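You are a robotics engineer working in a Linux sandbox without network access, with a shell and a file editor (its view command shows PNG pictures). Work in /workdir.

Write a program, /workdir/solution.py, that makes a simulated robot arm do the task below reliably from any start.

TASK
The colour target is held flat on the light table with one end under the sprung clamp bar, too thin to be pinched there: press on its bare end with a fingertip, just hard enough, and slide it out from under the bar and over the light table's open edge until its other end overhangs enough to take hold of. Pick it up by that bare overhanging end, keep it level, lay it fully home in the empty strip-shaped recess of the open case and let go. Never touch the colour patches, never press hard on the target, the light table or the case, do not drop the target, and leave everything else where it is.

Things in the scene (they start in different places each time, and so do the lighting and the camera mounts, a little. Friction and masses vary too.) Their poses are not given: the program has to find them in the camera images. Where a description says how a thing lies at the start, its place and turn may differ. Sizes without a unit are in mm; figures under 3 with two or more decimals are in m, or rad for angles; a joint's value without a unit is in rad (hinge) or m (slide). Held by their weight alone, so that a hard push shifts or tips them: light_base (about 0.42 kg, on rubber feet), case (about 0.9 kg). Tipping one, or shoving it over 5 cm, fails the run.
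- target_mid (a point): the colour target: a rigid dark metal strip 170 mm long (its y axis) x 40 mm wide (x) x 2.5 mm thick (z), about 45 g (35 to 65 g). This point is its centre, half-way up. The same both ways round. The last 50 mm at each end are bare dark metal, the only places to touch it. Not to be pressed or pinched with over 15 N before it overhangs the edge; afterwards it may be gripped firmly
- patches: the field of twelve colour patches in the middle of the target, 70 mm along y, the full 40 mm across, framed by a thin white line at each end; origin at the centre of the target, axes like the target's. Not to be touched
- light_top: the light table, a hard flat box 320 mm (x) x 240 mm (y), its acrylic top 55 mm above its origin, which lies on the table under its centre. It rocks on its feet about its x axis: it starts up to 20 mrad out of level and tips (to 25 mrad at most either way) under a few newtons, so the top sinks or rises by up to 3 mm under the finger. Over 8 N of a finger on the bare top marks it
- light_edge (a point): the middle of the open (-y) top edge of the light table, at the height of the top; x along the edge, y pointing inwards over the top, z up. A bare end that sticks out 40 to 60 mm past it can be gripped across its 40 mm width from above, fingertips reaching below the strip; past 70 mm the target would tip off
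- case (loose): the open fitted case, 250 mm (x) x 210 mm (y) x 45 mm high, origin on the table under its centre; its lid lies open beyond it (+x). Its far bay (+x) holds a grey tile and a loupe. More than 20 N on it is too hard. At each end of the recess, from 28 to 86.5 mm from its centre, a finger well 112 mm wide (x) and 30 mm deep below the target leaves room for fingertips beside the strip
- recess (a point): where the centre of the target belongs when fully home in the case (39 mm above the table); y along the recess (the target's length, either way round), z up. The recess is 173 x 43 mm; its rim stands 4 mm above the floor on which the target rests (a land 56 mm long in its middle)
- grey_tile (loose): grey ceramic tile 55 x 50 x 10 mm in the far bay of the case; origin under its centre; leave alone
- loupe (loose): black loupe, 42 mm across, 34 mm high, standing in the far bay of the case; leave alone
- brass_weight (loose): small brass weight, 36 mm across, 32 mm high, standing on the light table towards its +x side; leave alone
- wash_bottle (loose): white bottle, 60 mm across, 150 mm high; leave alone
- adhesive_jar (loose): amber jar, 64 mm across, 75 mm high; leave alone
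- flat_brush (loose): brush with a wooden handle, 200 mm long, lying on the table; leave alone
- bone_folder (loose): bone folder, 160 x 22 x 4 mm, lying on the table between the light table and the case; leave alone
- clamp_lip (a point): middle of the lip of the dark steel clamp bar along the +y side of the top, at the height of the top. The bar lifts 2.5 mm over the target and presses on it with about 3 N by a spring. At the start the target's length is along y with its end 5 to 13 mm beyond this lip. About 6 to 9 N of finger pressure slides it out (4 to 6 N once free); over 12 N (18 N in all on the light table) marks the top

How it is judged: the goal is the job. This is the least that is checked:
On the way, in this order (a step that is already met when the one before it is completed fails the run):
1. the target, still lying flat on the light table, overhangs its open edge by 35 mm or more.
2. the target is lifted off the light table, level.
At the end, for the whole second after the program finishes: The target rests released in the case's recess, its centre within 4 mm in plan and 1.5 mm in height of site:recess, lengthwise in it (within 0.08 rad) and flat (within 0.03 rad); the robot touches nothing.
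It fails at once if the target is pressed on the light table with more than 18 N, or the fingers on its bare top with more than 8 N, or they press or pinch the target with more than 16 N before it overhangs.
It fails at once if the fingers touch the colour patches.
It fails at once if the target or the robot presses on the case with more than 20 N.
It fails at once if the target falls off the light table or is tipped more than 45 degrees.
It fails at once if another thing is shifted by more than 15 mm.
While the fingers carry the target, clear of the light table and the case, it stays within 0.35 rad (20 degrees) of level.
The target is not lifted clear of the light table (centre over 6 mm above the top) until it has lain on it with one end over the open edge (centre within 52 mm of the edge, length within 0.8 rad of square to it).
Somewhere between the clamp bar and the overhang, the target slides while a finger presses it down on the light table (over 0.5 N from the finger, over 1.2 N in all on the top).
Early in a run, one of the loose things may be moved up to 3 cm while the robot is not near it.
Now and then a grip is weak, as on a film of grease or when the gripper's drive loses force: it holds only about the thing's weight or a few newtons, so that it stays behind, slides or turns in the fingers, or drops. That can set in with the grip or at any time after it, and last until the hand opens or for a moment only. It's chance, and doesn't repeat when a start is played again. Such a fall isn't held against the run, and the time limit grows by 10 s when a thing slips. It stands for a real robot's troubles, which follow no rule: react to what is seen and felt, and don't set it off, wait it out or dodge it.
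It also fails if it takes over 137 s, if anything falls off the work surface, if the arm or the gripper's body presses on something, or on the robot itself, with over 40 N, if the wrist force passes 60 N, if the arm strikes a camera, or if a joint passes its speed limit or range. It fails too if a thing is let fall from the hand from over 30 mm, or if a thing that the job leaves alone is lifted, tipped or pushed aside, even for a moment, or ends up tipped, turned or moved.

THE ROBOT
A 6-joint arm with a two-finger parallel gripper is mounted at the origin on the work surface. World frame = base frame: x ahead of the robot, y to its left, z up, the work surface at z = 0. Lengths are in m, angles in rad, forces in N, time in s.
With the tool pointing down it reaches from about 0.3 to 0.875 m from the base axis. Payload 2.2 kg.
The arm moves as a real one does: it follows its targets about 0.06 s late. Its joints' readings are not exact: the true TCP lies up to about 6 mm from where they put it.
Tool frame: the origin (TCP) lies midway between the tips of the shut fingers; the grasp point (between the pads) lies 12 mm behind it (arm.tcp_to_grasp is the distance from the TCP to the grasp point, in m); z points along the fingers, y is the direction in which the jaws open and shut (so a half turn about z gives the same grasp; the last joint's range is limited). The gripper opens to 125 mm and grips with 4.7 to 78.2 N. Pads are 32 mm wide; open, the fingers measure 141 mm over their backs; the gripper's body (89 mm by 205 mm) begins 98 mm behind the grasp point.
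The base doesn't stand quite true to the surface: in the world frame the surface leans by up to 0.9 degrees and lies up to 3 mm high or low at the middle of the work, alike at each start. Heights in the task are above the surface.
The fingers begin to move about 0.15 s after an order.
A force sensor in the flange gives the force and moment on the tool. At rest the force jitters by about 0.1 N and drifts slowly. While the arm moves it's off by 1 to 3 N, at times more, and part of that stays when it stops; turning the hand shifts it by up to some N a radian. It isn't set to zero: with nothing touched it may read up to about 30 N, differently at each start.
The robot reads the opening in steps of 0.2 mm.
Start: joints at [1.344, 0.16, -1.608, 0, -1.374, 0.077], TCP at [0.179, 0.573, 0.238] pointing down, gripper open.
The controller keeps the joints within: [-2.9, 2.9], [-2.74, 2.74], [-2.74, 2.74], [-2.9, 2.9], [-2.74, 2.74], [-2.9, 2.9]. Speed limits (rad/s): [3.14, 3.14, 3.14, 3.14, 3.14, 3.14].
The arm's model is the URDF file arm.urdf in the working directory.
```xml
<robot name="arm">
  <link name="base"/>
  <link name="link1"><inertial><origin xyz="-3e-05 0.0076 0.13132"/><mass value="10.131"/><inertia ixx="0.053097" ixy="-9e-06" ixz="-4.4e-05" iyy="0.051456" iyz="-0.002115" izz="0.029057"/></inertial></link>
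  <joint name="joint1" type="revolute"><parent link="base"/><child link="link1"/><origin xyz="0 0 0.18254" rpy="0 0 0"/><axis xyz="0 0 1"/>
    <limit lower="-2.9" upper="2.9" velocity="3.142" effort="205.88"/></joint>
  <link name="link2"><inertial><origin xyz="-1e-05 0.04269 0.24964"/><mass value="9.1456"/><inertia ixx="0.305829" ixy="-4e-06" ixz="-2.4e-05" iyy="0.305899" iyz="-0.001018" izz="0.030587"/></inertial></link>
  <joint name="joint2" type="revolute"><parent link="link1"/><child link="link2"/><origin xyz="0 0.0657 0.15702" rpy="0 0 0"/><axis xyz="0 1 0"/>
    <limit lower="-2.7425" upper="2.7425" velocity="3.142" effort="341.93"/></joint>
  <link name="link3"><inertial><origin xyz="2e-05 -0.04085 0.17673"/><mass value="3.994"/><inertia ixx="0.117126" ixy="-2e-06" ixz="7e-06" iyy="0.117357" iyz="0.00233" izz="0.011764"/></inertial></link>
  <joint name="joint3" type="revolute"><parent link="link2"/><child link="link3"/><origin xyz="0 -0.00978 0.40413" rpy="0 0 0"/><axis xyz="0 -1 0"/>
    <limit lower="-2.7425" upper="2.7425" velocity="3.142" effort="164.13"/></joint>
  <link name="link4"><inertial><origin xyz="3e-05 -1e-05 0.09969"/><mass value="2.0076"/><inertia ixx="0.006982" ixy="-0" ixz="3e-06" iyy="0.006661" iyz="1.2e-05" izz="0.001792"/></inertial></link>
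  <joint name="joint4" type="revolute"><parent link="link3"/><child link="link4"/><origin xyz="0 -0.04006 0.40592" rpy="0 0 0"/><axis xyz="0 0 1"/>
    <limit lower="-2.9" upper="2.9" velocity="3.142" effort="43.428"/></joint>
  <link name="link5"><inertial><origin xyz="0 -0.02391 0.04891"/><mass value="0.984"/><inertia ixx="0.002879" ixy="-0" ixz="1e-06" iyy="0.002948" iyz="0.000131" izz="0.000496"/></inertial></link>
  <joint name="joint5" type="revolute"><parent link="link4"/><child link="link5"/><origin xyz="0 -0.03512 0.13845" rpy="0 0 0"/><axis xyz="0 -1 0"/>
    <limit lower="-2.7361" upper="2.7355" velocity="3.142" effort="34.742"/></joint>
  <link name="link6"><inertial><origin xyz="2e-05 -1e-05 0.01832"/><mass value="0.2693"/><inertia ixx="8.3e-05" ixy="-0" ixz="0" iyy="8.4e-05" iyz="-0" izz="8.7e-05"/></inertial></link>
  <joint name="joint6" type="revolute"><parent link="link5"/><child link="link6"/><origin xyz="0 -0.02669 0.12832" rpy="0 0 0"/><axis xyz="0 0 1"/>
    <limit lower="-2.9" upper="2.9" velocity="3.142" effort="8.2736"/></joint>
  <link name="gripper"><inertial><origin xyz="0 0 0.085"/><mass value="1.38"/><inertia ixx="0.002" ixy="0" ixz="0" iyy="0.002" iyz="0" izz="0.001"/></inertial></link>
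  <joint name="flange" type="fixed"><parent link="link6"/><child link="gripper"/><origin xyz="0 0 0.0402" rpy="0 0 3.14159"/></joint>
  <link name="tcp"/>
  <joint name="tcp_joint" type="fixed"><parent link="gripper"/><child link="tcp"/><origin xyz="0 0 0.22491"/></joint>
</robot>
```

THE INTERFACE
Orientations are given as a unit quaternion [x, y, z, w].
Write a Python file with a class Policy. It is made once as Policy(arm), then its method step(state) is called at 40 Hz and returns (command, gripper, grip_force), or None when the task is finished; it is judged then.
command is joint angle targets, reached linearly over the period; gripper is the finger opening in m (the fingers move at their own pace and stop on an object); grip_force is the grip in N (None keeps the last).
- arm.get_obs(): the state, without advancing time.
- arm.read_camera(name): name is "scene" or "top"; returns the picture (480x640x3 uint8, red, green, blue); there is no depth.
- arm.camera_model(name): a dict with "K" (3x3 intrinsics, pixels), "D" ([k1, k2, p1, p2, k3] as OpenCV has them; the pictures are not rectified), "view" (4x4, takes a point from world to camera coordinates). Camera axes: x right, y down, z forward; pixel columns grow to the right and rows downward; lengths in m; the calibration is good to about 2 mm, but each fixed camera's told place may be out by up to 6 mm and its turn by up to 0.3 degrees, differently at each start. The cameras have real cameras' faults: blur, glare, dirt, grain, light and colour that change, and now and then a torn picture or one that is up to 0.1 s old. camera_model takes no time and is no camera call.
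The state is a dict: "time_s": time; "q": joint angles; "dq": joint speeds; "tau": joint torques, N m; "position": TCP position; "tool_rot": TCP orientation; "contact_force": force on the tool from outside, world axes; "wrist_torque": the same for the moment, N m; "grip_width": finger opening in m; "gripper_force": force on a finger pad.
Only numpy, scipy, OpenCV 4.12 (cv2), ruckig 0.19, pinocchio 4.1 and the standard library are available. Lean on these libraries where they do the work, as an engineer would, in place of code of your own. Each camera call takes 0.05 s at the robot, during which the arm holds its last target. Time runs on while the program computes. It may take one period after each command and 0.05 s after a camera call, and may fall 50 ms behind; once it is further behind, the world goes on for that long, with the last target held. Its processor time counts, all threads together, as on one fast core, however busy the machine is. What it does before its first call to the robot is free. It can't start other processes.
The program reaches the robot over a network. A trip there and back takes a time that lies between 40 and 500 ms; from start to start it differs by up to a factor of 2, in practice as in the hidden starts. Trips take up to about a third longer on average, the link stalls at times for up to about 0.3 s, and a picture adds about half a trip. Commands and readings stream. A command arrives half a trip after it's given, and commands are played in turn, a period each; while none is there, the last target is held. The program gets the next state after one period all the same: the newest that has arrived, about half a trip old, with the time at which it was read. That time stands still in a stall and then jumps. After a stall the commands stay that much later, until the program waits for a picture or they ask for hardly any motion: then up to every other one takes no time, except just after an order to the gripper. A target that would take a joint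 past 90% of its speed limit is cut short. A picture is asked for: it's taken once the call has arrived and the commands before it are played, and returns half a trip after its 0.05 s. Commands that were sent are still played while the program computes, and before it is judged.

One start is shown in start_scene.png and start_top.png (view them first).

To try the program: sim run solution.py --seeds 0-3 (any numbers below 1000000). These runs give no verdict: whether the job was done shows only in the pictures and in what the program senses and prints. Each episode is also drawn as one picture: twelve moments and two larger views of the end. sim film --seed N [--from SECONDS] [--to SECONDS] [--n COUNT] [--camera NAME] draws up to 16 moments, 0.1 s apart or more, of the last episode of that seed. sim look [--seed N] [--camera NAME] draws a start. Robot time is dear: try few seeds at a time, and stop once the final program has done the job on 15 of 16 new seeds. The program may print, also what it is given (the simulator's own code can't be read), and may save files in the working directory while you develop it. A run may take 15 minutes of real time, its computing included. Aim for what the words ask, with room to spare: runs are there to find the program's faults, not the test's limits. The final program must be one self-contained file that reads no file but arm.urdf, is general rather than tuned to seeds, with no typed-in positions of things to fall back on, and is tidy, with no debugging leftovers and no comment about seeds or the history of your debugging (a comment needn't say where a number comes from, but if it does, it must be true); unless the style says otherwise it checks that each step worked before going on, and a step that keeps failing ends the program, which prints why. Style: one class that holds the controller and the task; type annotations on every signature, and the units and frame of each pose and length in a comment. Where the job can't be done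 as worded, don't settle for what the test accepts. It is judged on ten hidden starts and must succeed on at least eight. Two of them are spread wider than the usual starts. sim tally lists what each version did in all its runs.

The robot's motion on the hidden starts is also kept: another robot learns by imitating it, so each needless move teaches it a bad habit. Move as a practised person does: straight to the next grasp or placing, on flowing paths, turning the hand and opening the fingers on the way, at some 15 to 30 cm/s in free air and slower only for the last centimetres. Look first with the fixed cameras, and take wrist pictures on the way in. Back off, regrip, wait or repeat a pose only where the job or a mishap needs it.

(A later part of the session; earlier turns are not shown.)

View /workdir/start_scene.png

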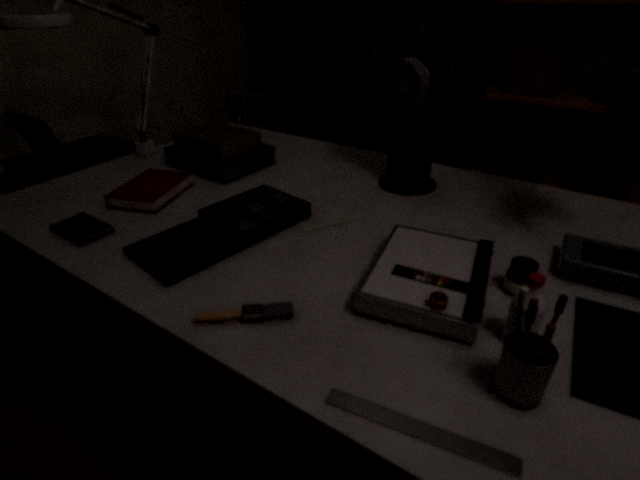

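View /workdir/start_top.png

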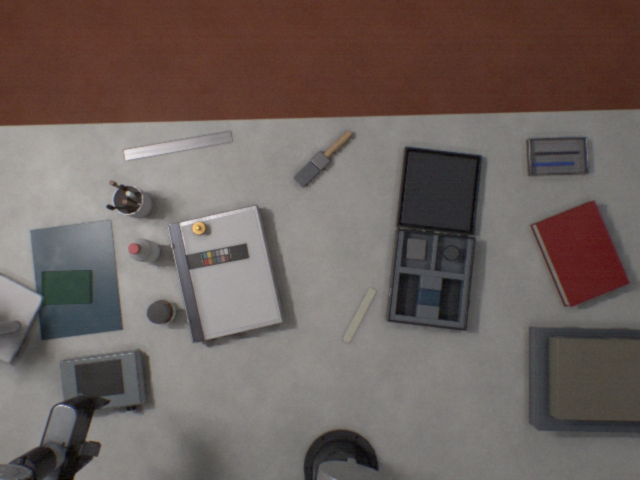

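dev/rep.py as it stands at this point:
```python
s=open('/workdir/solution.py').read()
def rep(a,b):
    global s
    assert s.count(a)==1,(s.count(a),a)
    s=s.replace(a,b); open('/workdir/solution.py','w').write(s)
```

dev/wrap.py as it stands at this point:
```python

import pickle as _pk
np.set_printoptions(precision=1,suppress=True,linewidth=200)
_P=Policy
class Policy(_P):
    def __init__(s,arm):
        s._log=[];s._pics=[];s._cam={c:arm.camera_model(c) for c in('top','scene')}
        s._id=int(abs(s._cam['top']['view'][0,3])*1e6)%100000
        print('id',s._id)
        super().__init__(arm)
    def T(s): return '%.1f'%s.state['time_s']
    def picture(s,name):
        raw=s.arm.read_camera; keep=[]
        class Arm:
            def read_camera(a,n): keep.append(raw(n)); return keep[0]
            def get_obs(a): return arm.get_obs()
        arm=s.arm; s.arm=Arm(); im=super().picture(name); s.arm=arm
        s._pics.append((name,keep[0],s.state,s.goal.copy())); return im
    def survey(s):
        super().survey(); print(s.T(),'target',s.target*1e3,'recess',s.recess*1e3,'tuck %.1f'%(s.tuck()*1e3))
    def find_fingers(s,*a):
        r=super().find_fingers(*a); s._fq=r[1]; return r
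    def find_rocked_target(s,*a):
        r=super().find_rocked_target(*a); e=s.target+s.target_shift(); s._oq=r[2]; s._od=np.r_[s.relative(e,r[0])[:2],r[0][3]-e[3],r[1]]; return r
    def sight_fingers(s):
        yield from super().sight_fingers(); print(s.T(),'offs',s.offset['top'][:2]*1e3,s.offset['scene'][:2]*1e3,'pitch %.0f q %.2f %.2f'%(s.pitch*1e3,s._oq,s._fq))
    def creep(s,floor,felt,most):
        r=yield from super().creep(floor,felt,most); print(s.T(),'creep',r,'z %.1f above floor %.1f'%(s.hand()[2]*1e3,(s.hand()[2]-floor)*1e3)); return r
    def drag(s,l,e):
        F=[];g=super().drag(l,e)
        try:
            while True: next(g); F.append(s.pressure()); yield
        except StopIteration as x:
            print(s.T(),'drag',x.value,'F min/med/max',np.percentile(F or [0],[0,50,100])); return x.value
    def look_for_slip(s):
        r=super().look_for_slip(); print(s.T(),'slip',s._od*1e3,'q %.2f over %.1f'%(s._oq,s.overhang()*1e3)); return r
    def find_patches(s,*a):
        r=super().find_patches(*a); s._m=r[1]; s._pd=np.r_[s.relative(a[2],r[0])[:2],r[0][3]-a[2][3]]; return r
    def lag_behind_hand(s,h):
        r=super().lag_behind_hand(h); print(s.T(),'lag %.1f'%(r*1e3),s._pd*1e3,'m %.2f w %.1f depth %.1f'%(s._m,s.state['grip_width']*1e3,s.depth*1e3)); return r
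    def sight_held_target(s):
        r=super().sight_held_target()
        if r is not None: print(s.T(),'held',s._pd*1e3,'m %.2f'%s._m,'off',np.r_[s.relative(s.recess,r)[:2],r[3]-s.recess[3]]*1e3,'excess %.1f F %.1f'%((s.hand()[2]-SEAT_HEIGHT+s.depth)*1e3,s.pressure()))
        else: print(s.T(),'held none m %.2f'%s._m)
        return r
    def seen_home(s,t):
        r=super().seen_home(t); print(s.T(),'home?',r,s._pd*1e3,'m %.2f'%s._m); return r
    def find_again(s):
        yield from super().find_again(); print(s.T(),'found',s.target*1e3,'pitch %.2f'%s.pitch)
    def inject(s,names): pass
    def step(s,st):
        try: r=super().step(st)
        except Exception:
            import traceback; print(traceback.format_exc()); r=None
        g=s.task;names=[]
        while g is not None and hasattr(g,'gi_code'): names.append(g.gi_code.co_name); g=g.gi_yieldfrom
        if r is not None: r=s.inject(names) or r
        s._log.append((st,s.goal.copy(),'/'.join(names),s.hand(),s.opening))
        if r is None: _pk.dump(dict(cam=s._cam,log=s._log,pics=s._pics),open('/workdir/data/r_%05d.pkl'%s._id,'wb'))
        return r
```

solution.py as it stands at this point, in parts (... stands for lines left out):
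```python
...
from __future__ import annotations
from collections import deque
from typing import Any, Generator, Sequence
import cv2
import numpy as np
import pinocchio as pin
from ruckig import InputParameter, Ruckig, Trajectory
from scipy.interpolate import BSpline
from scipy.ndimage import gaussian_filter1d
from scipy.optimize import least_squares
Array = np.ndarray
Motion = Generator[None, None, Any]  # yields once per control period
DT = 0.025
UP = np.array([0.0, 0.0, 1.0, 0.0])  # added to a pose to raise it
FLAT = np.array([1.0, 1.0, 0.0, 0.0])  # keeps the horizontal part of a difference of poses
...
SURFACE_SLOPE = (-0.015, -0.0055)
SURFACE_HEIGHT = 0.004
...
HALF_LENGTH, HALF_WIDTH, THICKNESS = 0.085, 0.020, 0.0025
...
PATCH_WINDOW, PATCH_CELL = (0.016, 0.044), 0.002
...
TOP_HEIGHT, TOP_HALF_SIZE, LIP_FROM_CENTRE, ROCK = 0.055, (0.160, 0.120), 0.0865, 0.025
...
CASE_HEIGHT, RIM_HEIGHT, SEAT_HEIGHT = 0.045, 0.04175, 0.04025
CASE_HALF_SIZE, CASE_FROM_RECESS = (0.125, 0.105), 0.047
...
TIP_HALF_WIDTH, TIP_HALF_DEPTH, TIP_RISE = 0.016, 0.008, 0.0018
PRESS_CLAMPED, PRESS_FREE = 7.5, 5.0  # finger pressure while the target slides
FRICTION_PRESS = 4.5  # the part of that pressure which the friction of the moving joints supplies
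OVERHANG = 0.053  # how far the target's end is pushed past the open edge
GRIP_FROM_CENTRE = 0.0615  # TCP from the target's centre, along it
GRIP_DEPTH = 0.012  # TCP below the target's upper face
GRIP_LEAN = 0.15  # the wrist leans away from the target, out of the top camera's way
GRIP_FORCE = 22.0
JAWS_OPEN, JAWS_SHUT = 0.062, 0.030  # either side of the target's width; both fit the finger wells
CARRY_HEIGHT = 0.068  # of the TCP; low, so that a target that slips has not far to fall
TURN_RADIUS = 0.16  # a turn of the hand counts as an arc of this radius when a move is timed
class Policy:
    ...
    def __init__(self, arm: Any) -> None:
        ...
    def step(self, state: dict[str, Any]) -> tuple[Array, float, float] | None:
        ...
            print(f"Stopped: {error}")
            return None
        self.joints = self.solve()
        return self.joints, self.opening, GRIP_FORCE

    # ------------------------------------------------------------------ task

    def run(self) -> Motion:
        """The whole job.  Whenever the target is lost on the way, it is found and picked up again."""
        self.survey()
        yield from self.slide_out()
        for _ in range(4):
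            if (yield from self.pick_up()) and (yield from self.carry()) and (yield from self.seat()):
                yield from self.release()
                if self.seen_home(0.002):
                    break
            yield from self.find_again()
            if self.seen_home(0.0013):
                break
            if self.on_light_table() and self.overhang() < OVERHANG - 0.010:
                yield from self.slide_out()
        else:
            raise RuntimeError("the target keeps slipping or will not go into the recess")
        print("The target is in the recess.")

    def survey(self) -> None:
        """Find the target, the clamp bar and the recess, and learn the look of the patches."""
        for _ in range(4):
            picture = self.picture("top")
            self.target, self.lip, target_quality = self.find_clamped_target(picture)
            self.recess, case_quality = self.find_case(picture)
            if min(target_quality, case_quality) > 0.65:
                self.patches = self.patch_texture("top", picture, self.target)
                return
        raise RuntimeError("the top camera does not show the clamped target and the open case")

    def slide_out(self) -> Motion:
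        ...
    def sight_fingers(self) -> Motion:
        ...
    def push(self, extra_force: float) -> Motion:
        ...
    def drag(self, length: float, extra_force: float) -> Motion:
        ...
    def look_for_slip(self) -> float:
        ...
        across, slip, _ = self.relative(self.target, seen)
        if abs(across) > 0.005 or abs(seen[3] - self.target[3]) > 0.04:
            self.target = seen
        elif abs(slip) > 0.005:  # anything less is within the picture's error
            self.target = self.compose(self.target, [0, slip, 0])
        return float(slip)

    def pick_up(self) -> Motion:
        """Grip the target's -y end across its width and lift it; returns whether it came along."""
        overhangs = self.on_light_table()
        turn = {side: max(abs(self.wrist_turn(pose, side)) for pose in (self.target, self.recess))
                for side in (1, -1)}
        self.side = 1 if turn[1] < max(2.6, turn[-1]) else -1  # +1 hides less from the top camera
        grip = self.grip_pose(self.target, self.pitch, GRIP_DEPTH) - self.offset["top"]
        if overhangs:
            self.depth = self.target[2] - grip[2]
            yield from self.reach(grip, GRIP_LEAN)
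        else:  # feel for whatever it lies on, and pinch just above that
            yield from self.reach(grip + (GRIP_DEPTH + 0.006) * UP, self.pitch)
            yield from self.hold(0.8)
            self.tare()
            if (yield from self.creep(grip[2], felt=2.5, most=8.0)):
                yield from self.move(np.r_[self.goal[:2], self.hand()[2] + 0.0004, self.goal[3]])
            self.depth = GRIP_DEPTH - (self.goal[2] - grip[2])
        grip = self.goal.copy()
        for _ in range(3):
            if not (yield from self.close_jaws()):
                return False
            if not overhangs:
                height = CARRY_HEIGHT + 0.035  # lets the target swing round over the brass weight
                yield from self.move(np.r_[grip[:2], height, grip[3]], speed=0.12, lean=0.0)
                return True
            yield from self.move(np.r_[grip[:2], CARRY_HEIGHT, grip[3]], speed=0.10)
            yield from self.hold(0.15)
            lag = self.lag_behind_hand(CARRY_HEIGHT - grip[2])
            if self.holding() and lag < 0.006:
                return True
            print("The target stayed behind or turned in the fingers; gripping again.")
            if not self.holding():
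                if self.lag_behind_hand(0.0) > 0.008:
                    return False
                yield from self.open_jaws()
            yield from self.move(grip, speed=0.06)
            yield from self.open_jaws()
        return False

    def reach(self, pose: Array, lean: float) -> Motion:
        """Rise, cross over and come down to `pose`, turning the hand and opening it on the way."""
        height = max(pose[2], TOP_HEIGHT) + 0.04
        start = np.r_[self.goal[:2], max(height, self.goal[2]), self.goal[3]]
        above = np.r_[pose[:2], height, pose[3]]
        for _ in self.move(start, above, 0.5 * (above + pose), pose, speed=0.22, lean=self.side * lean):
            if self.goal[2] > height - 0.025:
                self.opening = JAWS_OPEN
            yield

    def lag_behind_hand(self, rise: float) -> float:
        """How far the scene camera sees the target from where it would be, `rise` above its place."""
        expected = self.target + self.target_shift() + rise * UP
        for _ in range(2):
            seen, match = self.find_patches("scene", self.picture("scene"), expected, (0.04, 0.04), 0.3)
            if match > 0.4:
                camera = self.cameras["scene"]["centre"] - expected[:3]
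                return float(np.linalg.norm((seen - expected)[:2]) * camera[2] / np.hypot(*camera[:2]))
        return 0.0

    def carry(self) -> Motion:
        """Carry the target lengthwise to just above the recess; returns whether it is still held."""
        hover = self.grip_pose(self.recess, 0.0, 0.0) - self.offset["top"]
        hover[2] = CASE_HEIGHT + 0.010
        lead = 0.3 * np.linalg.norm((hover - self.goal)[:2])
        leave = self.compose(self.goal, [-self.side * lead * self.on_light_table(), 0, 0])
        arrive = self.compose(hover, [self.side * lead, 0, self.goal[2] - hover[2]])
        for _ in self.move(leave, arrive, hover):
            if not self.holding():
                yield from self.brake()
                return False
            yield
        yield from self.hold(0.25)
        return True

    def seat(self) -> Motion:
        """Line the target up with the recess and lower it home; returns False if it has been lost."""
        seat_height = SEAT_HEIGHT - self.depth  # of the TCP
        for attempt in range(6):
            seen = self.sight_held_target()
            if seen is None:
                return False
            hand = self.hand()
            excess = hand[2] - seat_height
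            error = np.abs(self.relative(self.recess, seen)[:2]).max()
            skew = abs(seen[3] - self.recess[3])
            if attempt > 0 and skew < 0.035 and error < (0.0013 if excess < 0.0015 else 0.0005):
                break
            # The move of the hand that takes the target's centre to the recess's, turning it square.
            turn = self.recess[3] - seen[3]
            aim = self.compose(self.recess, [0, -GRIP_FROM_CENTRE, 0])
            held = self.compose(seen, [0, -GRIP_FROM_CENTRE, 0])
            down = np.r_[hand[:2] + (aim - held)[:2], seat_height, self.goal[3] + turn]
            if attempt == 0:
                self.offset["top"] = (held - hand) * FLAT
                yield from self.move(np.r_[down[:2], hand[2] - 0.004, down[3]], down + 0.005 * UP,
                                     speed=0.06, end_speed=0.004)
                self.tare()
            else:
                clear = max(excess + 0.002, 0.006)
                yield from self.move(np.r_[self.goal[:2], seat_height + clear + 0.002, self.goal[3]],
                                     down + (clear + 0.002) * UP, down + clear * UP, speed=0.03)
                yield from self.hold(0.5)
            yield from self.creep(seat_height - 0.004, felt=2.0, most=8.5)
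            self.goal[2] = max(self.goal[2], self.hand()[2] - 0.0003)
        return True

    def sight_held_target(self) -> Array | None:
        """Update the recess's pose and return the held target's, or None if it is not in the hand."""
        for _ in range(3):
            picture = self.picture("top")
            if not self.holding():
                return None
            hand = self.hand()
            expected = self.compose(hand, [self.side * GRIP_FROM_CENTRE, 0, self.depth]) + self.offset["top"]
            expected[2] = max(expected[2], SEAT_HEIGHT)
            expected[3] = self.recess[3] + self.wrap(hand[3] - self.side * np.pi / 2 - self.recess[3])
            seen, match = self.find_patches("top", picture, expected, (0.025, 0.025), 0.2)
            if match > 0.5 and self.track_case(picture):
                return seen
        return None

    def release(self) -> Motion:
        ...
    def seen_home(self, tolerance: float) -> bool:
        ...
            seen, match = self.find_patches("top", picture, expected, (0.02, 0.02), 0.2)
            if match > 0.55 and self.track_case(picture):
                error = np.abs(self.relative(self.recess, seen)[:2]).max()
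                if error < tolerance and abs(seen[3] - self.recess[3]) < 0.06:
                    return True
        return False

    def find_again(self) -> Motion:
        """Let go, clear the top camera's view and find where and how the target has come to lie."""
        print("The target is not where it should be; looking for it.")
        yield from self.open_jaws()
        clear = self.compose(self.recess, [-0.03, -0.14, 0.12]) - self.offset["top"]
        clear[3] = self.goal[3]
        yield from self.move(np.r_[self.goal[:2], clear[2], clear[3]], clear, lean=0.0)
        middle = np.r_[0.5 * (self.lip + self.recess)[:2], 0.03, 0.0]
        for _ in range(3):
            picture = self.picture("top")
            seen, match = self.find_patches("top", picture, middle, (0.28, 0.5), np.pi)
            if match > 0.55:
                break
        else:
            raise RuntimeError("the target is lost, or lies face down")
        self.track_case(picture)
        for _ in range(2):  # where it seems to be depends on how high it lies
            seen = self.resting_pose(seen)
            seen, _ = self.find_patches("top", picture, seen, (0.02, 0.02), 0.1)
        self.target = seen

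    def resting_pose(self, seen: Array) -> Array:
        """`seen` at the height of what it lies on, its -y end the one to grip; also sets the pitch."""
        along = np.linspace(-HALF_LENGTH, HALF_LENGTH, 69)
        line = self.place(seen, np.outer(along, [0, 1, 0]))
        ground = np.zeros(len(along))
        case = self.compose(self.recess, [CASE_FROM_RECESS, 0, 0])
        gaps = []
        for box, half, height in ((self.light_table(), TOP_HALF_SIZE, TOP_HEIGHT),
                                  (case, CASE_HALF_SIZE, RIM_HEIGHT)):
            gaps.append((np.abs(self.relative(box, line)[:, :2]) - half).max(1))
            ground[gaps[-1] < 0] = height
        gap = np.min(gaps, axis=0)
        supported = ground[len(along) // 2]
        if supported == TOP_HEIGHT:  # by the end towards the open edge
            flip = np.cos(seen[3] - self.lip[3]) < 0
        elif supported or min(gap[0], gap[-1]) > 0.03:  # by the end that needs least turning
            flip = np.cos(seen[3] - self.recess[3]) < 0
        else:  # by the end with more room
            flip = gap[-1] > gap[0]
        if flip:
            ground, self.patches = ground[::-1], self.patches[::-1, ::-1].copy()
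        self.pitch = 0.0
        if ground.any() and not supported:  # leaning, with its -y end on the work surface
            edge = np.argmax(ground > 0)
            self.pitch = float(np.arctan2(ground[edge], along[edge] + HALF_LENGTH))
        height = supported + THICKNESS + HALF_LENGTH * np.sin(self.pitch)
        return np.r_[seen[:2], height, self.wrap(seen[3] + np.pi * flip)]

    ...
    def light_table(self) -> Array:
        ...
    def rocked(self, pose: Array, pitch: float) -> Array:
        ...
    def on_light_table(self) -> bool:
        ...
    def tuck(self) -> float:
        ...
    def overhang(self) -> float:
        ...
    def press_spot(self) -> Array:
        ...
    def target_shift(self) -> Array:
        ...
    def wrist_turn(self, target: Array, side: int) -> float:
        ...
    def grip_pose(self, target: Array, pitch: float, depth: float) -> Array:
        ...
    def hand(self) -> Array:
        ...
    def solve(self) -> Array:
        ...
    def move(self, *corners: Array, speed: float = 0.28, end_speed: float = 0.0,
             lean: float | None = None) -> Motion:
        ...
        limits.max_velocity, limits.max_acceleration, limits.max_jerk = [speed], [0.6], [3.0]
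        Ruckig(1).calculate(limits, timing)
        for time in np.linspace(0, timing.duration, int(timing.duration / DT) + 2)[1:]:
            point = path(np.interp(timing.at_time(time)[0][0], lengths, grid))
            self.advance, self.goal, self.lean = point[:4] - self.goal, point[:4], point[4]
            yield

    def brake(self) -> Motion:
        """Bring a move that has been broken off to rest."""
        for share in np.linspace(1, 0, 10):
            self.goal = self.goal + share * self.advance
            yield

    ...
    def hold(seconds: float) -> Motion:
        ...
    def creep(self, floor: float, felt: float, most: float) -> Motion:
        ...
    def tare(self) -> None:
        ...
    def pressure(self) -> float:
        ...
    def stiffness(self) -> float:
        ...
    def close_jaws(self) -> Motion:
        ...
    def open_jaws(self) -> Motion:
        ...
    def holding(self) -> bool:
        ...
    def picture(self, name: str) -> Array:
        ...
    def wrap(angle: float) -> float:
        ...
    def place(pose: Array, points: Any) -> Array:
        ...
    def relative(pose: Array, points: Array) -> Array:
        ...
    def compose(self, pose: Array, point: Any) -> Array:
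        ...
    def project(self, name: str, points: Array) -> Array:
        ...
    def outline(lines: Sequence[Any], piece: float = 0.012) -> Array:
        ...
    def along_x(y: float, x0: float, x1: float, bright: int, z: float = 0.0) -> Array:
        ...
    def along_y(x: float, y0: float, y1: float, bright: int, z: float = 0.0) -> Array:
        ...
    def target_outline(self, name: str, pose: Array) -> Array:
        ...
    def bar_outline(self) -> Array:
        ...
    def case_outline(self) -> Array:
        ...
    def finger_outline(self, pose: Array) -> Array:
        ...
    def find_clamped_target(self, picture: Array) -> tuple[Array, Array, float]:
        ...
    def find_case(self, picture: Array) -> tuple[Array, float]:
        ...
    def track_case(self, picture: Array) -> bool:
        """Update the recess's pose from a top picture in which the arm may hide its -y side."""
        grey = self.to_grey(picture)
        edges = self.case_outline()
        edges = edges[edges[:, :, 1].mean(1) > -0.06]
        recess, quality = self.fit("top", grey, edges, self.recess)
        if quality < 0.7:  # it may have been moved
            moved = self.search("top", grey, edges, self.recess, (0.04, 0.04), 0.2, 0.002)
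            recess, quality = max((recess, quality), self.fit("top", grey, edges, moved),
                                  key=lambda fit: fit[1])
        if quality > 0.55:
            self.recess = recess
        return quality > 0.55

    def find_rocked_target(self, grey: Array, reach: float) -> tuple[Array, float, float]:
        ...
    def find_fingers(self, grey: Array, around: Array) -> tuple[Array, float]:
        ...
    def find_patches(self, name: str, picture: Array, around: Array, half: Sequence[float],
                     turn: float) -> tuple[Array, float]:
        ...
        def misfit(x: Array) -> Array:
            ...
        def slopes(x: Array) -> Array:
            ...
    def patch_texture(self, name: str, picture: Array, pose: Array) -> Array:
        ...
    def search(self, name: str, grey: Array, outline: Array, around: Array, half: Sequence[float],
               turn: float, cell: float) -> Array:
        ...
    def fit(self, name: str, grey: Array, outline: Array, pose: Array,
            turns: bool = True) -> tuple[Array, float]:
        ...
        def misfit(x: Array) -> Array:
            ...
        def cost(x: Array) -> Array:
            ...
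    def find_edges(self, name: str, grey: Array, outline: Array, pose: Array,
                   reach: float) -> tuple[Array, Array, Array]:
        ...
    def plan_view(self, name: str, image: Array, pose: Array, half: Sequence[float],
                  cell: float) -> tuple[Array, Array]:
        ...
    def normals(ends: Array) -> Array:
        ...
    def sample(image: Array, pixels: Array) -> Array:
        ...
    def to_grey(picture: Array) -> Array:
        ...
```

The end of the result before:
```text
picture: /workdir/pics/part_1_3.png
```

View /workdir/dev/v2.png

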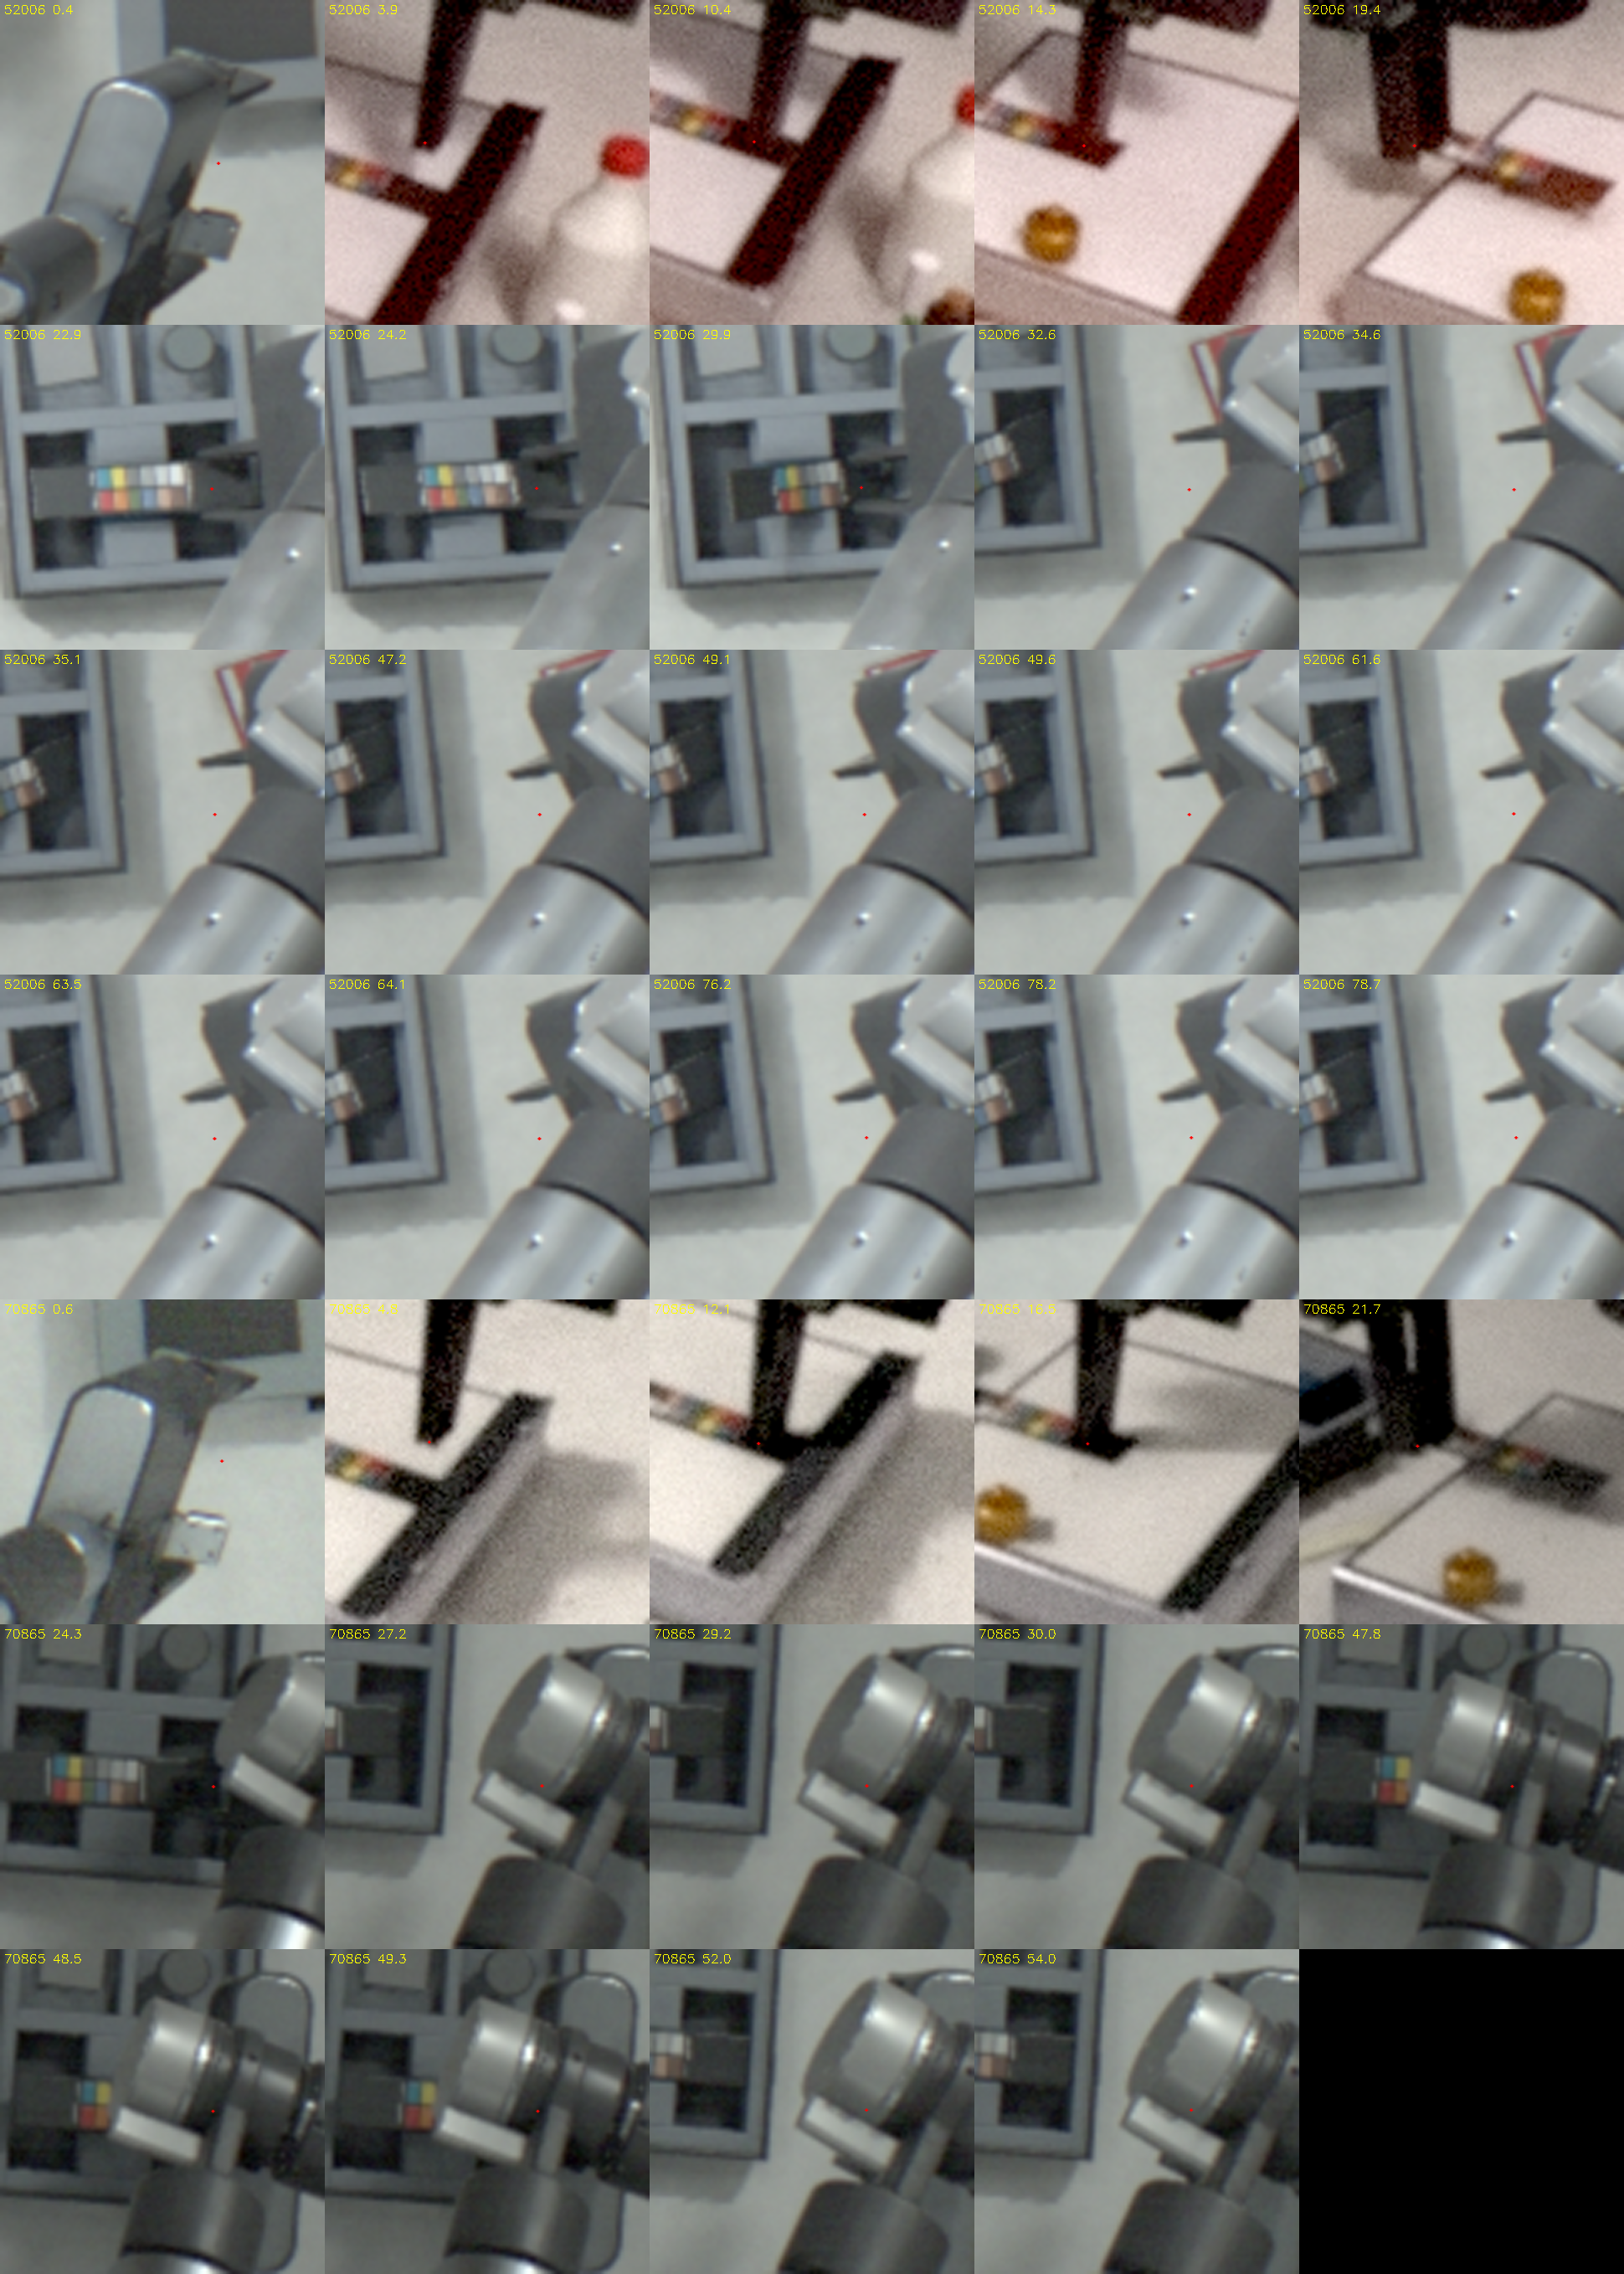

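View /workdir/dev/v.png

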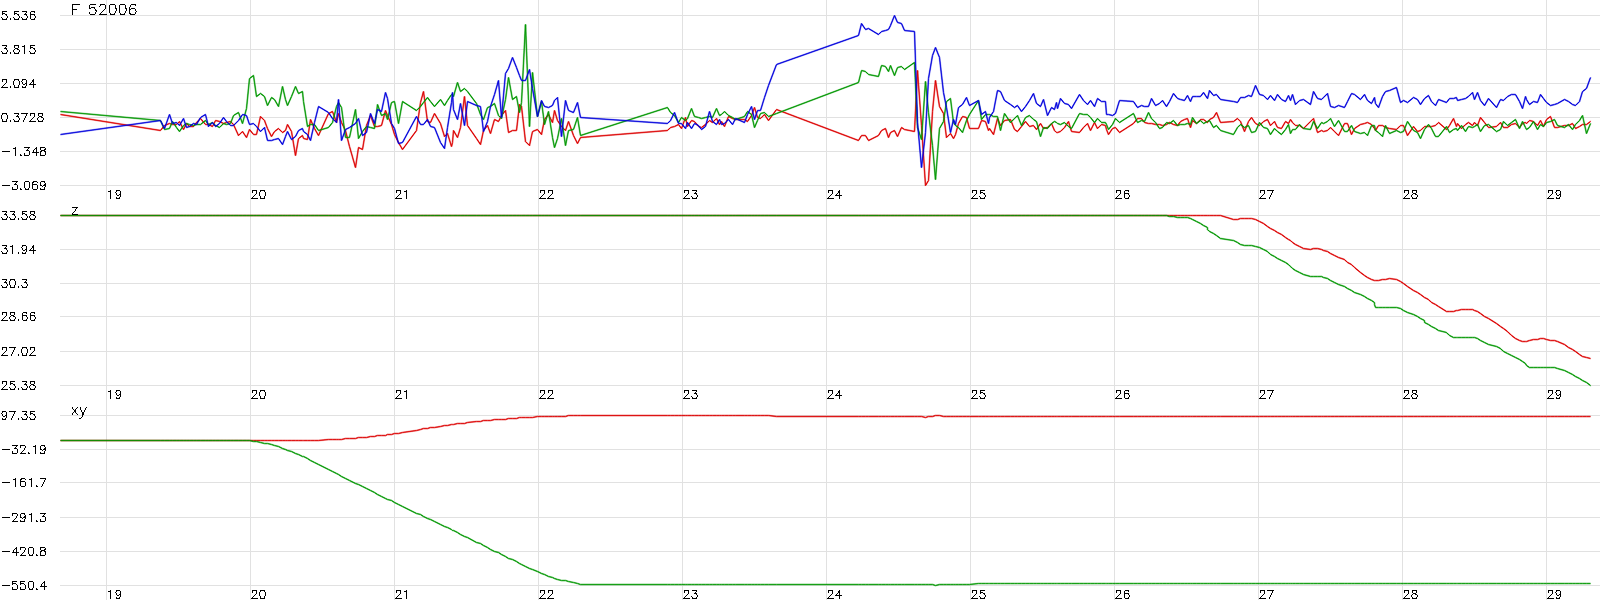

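```bash
cd /workdir; python3 - <<'E'
import sys;sys.path.insert(0,'dev');from rep import rep
def between(a,b):
    t=open('solution.py').read(); return t[t.index(a):t.index(b)]
rep(between('    def run(self)','    def survey'),'''    def run(self) -> Motion:
        """The whole job.  Whenever the target is lost on the way, it is found and picked up again."""
        self.survey()
        yield from self.slide_out()
        for _ in range(4):
            lifted = yield from self.pick_up()
            if lifted and (yield from self.carry()) and (yield from self.seat()):
                yield from self.release()
                if self.seen_home(0.002):
                    break
            yield from self.find_again(other_end=not lifted)
            if np.linalg.norm((self.target - self.recess)[:2]) < 0.005 and self.seen_home(0.0013):
                break
            if self.on_light_table() and self.overhang() < OVERHANG - 0.010:
                yield from self.slide_out()
        else:
            raise RuntimeError("the target keeps slipping or will not go into the recess")
        print("The target is in the recess.")

''')
rep("if min(target_quality, case_quality) > 0.65:","if min(target_quality, case_quality) > 0.6 and 0.0 < self.tuck() < 0.02:")
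rep(between('    def pick_up','    def reach'),'''    def pick_up(self) -> Motion:
        """Grip the target's -y end across its width and lift it; returns whether it came along."""
        turn = {side: max(abs(self.wrist_turn(pose, side)) for pose in (self.target, self.recess))
                for side in (1, -1)}
        self.side = 1 if turn[1] < max(2.6, turn[-1]) else -1  # +1 hides less from the top camera
        grip = self.grip_pose(self.target, self.pitch, GRIP_DEPTH) - self.offset["top"]
        if self.on_light_table():
            return (yield from self.pick_overhanging(grip))
        return (yield from self.pick_fallen(grip))

    def pick_overhanging(self, grip: Array) -> Motion:
        """Take the target off the light table with the hand at pose `grip`, gripping again if it slips."""
        self.depth = self.target[2] - grip[2]
        yield from self.reach(grip, GRIP_LEAN)
        for attempt in range(3):
            if not (yield from self.close_jaws()):
                break
            yield from self.move(np.r_[grip[:2], CARRY_HEIGHT, grip[3]], speed=0.10)
            yield from self.hold(0.15)
            lag = self.lag_behind_hand(CARRY_HEIGHT - grip[2])
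            if self.holding() and (lag < 0.006 or attempt == 2):
                return True
            print("The target stayed behind or turned in the fingers; gripping again.")
            if not self.holding():
                if self.lag_behind_hand(0.0) > 0.008:
                    break
                yield from self.open_jaws()
            yield from self.move(grip, speed=0.06)
            yield from self.open_jaws()
        return False

    def pick_fallen(self, grip: Array) -> Motion:
        """Feel down towards pose `grip`, pinch the target just above whatever is under it, and lift it."""
        x, y, _ = np.abs(self.relative(self.recess, grip + self.offset["top"]))
        over_well = x < 0.012 and 0.046 < y < 0.069 and abs(np.sin(self.target[3] - self.recess[3])) < 0.15
        lean = GRIP_LEAN if over_well else 0.0
        yield from self.reach(grip + (GRIP_DEPTH + 0.006) * UP, lean + self.pitch)
        yield from self.hold(0.8)
        self.tare()
        if (yield from self.creep(grip[2], felt=2.0, most=7.0)):
            clear = np.r_[self.goal[:2], self.hand()[2] + 0.0007, self.goal[3]]
            yield from self.move(clear + 0.003 * UP)  # a shorter move would not overcome the joints' friction
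            yield from self.hold(0.3)
            yield from self.move(clear, speed=0.006)
        self.depth = GRIP_DEPTH - (self.goal[2] - grip[2])
        if not (yield from self.close_jaws()):
            return False
        height = CARRY_HEIGHT + 0.035  # lets the target swing round over the brass weight
        yield from self.move(np.r_[self.goal[:2], height, self.goal[3]], speed=0.12, lean=self.side * lean)
        return True

''')
rep(between('    def carry','    def sight_held'),'''    def carry(self) -> Motion:
        """Carry the target lengthwise to just above the recess; returns whether it is still held."""
        hover = self.grip_pose(self.recess, 0.0, 0.0) - self.offset["top"]
        hover[2] = CASE_HEIGHT + 0.010
        lead = 0.3 * np.linalg.norm((hover - self.goal)[:2])
        leave = self.compose(self.goal, [-self.side * lead * self.on_light_table(), 0, 0])
        arrive = self.compose(hover, [self.side * lead, 0, self.goal[2] - hover[2]])
        if not (yield from self.while_holding(self.move(leave, arrive, hover))):
            yield from self.brake()
            return False
        yield from self.hold(0.25)
        return True

    def seat(self) -> Motion:
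        """Line the target up with the recess and lower it home; returns False if it has been lost."""
        home = SEAT_HEIGHT - self.depth  # height of the TCP
        for attempt in range(6):
            seen = self.sight_held_target()
            if seen is None:
                if attempt == 0 and self.holding():  # put it down, to look at it with the arm away
                    yield from self.hold(0.5)
                    self.tare()
                    yield from self.while_holding(self.creep(home, felt=2.0, most=8.5))
                return False
            hand = self.hand()
            error = np.abs(self.relative(self.recess, seen)[:2]).max()
            turn = self.recess[3] - seen[3]
            on_rim = hand[2] > home + 0.0015
            if attempt > 0 and abs(turn) < 0.035 and error < (0.0005 if on_rim else 0.0013):
                break
            held, aim = (self.compose(pose, [0, -GRIP_FROM_CENTRE, 0]) for pose in (seen, self.recess))
            down = np.r_[hand[:2] + (aim - held)[:2], home, self.goal[3] + turn]
            if attempt == 0:
                self.offset["top"] = (held - hand) * FLAT
            if not (yield from self.while_holding(self.lower(down, again=attempt > 0))):
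                return False
        return True

    def lower(self, down: Array, again: bool) -> Motion:
        """Take the hand over pose `down` and lower it until the target rests; `again` lifts it off first."""
        if again:
            over = np.r_[down[:2], max(self.hand()[2] + 0.003, down[2] + 0.006), down[3]]
            yield from self.move(np.r_[self.goal[:2], over[2] + 0.002, self.goal[3]], over + 0.002 * UP, over,
                                 speed=0.03)
            yield from self.hold(0.6)
        else:
            yield from self.move(np.r_[down[:2], self.goal[2], down[3]], down + 0.005 * UP,
                                 speed=0.06, end_speed=0.004)
            self.tare()
        # The firmer press of a second try also levels a target that has drooped in the fingers.
        yield from self.creep(down[2] - 0.004, felt=4.0 if again else 2.0, most=8.5)
        self.goal[2] = max(self.goal[2], self.hand()[2] - 0.0003)

''')
rep('''    def find_again(self) -> Motion:
        """Let go, clear the top camera's view and find where and how the target has come to lie."""''','''    def find_again(self, other_end: bool) -> Motion:
        """Let go, clear the top camera's view and find where and how the target has come to lie.

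        With `other_end`, the end that was tried last is avoided if there is a choice.
        """''')
rep('''        for _ in range(2):  # where it seems to be depends on how high it lies
            seen = self.resting_pose(seen)
            seen, _ = self.find_patches("top", picture, seen, (0.02, 0.02), 0.1)
        self.target = seen
''','''        heading = self.target[3] + np.pi if other_end else self.recess[3]
        for _ in range(2):  # where it seems to be depends on how high it lies
            seen, _ = self.find_patches("top", picture, self.resting_pose(seen, heading), (0.02, 0.02), 0.1)
        self.target = seen
''')
rep('''    def resting_pose(self, seen: Array) -> Array:
        """`seen` at the height of what it lies on, its -y end the one to grip; also sets the pitch."""''','''    def resting_pose(self, seen: Array, heading: float) -> Array:
        """The target's pose `seen` at the height of what it lies on; also sets the pitch.

        It is turned end for end if need be, so that its -y end is the one to grip.
        """''')
rep('''# by the end that needs least turning
            flip = np.cos(seen[3] - self.recess[3]) < 0''','''# by either: its yaw is kept near `heading`
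            flip = np.cos(seen[3] - heading) < 0''')
rep('''    def brake(self)''','''    def while_holding(self, motion: Motion) -> Motion:
        """Run a motion, breaking it off if the target leaves the jaws; returns whether it is still held."""
        for _ in motion:
            if not self.holding():
                return False
            yield
        return True

    def brake(self)''')
rep('''            recess, quality = max((recess, quality), self.fit("top", grey, edges, moved),
                                  key=lambda fit: fit[1])
''','''            moved, moved_quality = self.fit("top", grey, edges, moved)
            if moved_quality > quality:
                recess, quality = moved, moved_quality
''')
w=open('dev/wrap.py').read()
w=w.replace("def find_again(s):\n        yield from super().find_again()","def find_again(s,other_end):\n        yield from super().find_again(other_end)")
w=w.replace("names.append(g.gi_code.co_name); g=g.gi_yieldfrom","names.append(g.gi_code.co_name); g=g.gi_yieldfrom")
open('dev/wrap.py','w').write(w)
E
mkdir -p looks2; for s in $(seq 200 247); do f=$(sim look --seed $s --camera scene | sed 's/picture: //'); mv $f looks2/$s.png; done
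python3 - <<'E'
import cv2,glob,numpy as np
R=[]
for f in glob.glob('looks2/*.png')+['start_scene.png']:
    im=cv2.imread(f);a=im[200:350,230:500].astype(np.float32);g=a.mean(2);n=np.median(np.abs(g-cv2.blur(g,(5,5))))*1.5
    hi,lo=np.percentile(g,[80,2]);R.append(((hi-lo)/n,f,hi,lo,n,a))
R.sort(key=lambda r:r[0])
for r in R[:12]+R[-1:]:print('%.1f %s %.0f %.0f %.1f'%r[:5])
print([(r[1],round(float(r[3]/r[2]),2)) for r in sorted(R,key=lambda r:-r[3]/r[2])[:5]])
T=[]
for r in R[:12]:
    a=cv2.resize((r[5]/r[2]*180).clip(0,255).astype(np.uint8),None,fx=1.7,fy=1.7);cv2.putText(a,r[1][-7:],(4,18),0,.6,(0,255,255),2);T.append(a)
cv2.imwrite('dev/v.png',np.vstack([np.hstack(T[i:i+4]) for i in(0,4,8)]))
E
```

View /workdir/dev/v.png

```text
7.5 looks2/209.png 24 0 3.2
8.9 looks2/243.png 26 0 2.9
9.1 looks2/222.png 28 0 3.1
9.1 looks2/241.png 29 0 3.1
9.4 looks2/223.png 31 0 3.3
10.0 looks2/244.png 32 0 3.2
10.0 looks2/221.png 30 0 3.0
10.4 looks2/206.png 33 0 3.2
11.4 looks2/201.png 30 0 2.6
11.4 looks2/212.png 35 0 3.1
12.1 looks2/226.png 39 0 3.2
12.9 start_scene.png 39 0 3.0
43.3 looks2/219.png 162 39 2.8
[('looks2/203.png', 0.36), ('looks2/219.png', 0.24), ('looks2/247.png', 0.11), ('looks2/236.png', 0.11), ('looks2/231.png', 0.11)]
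```

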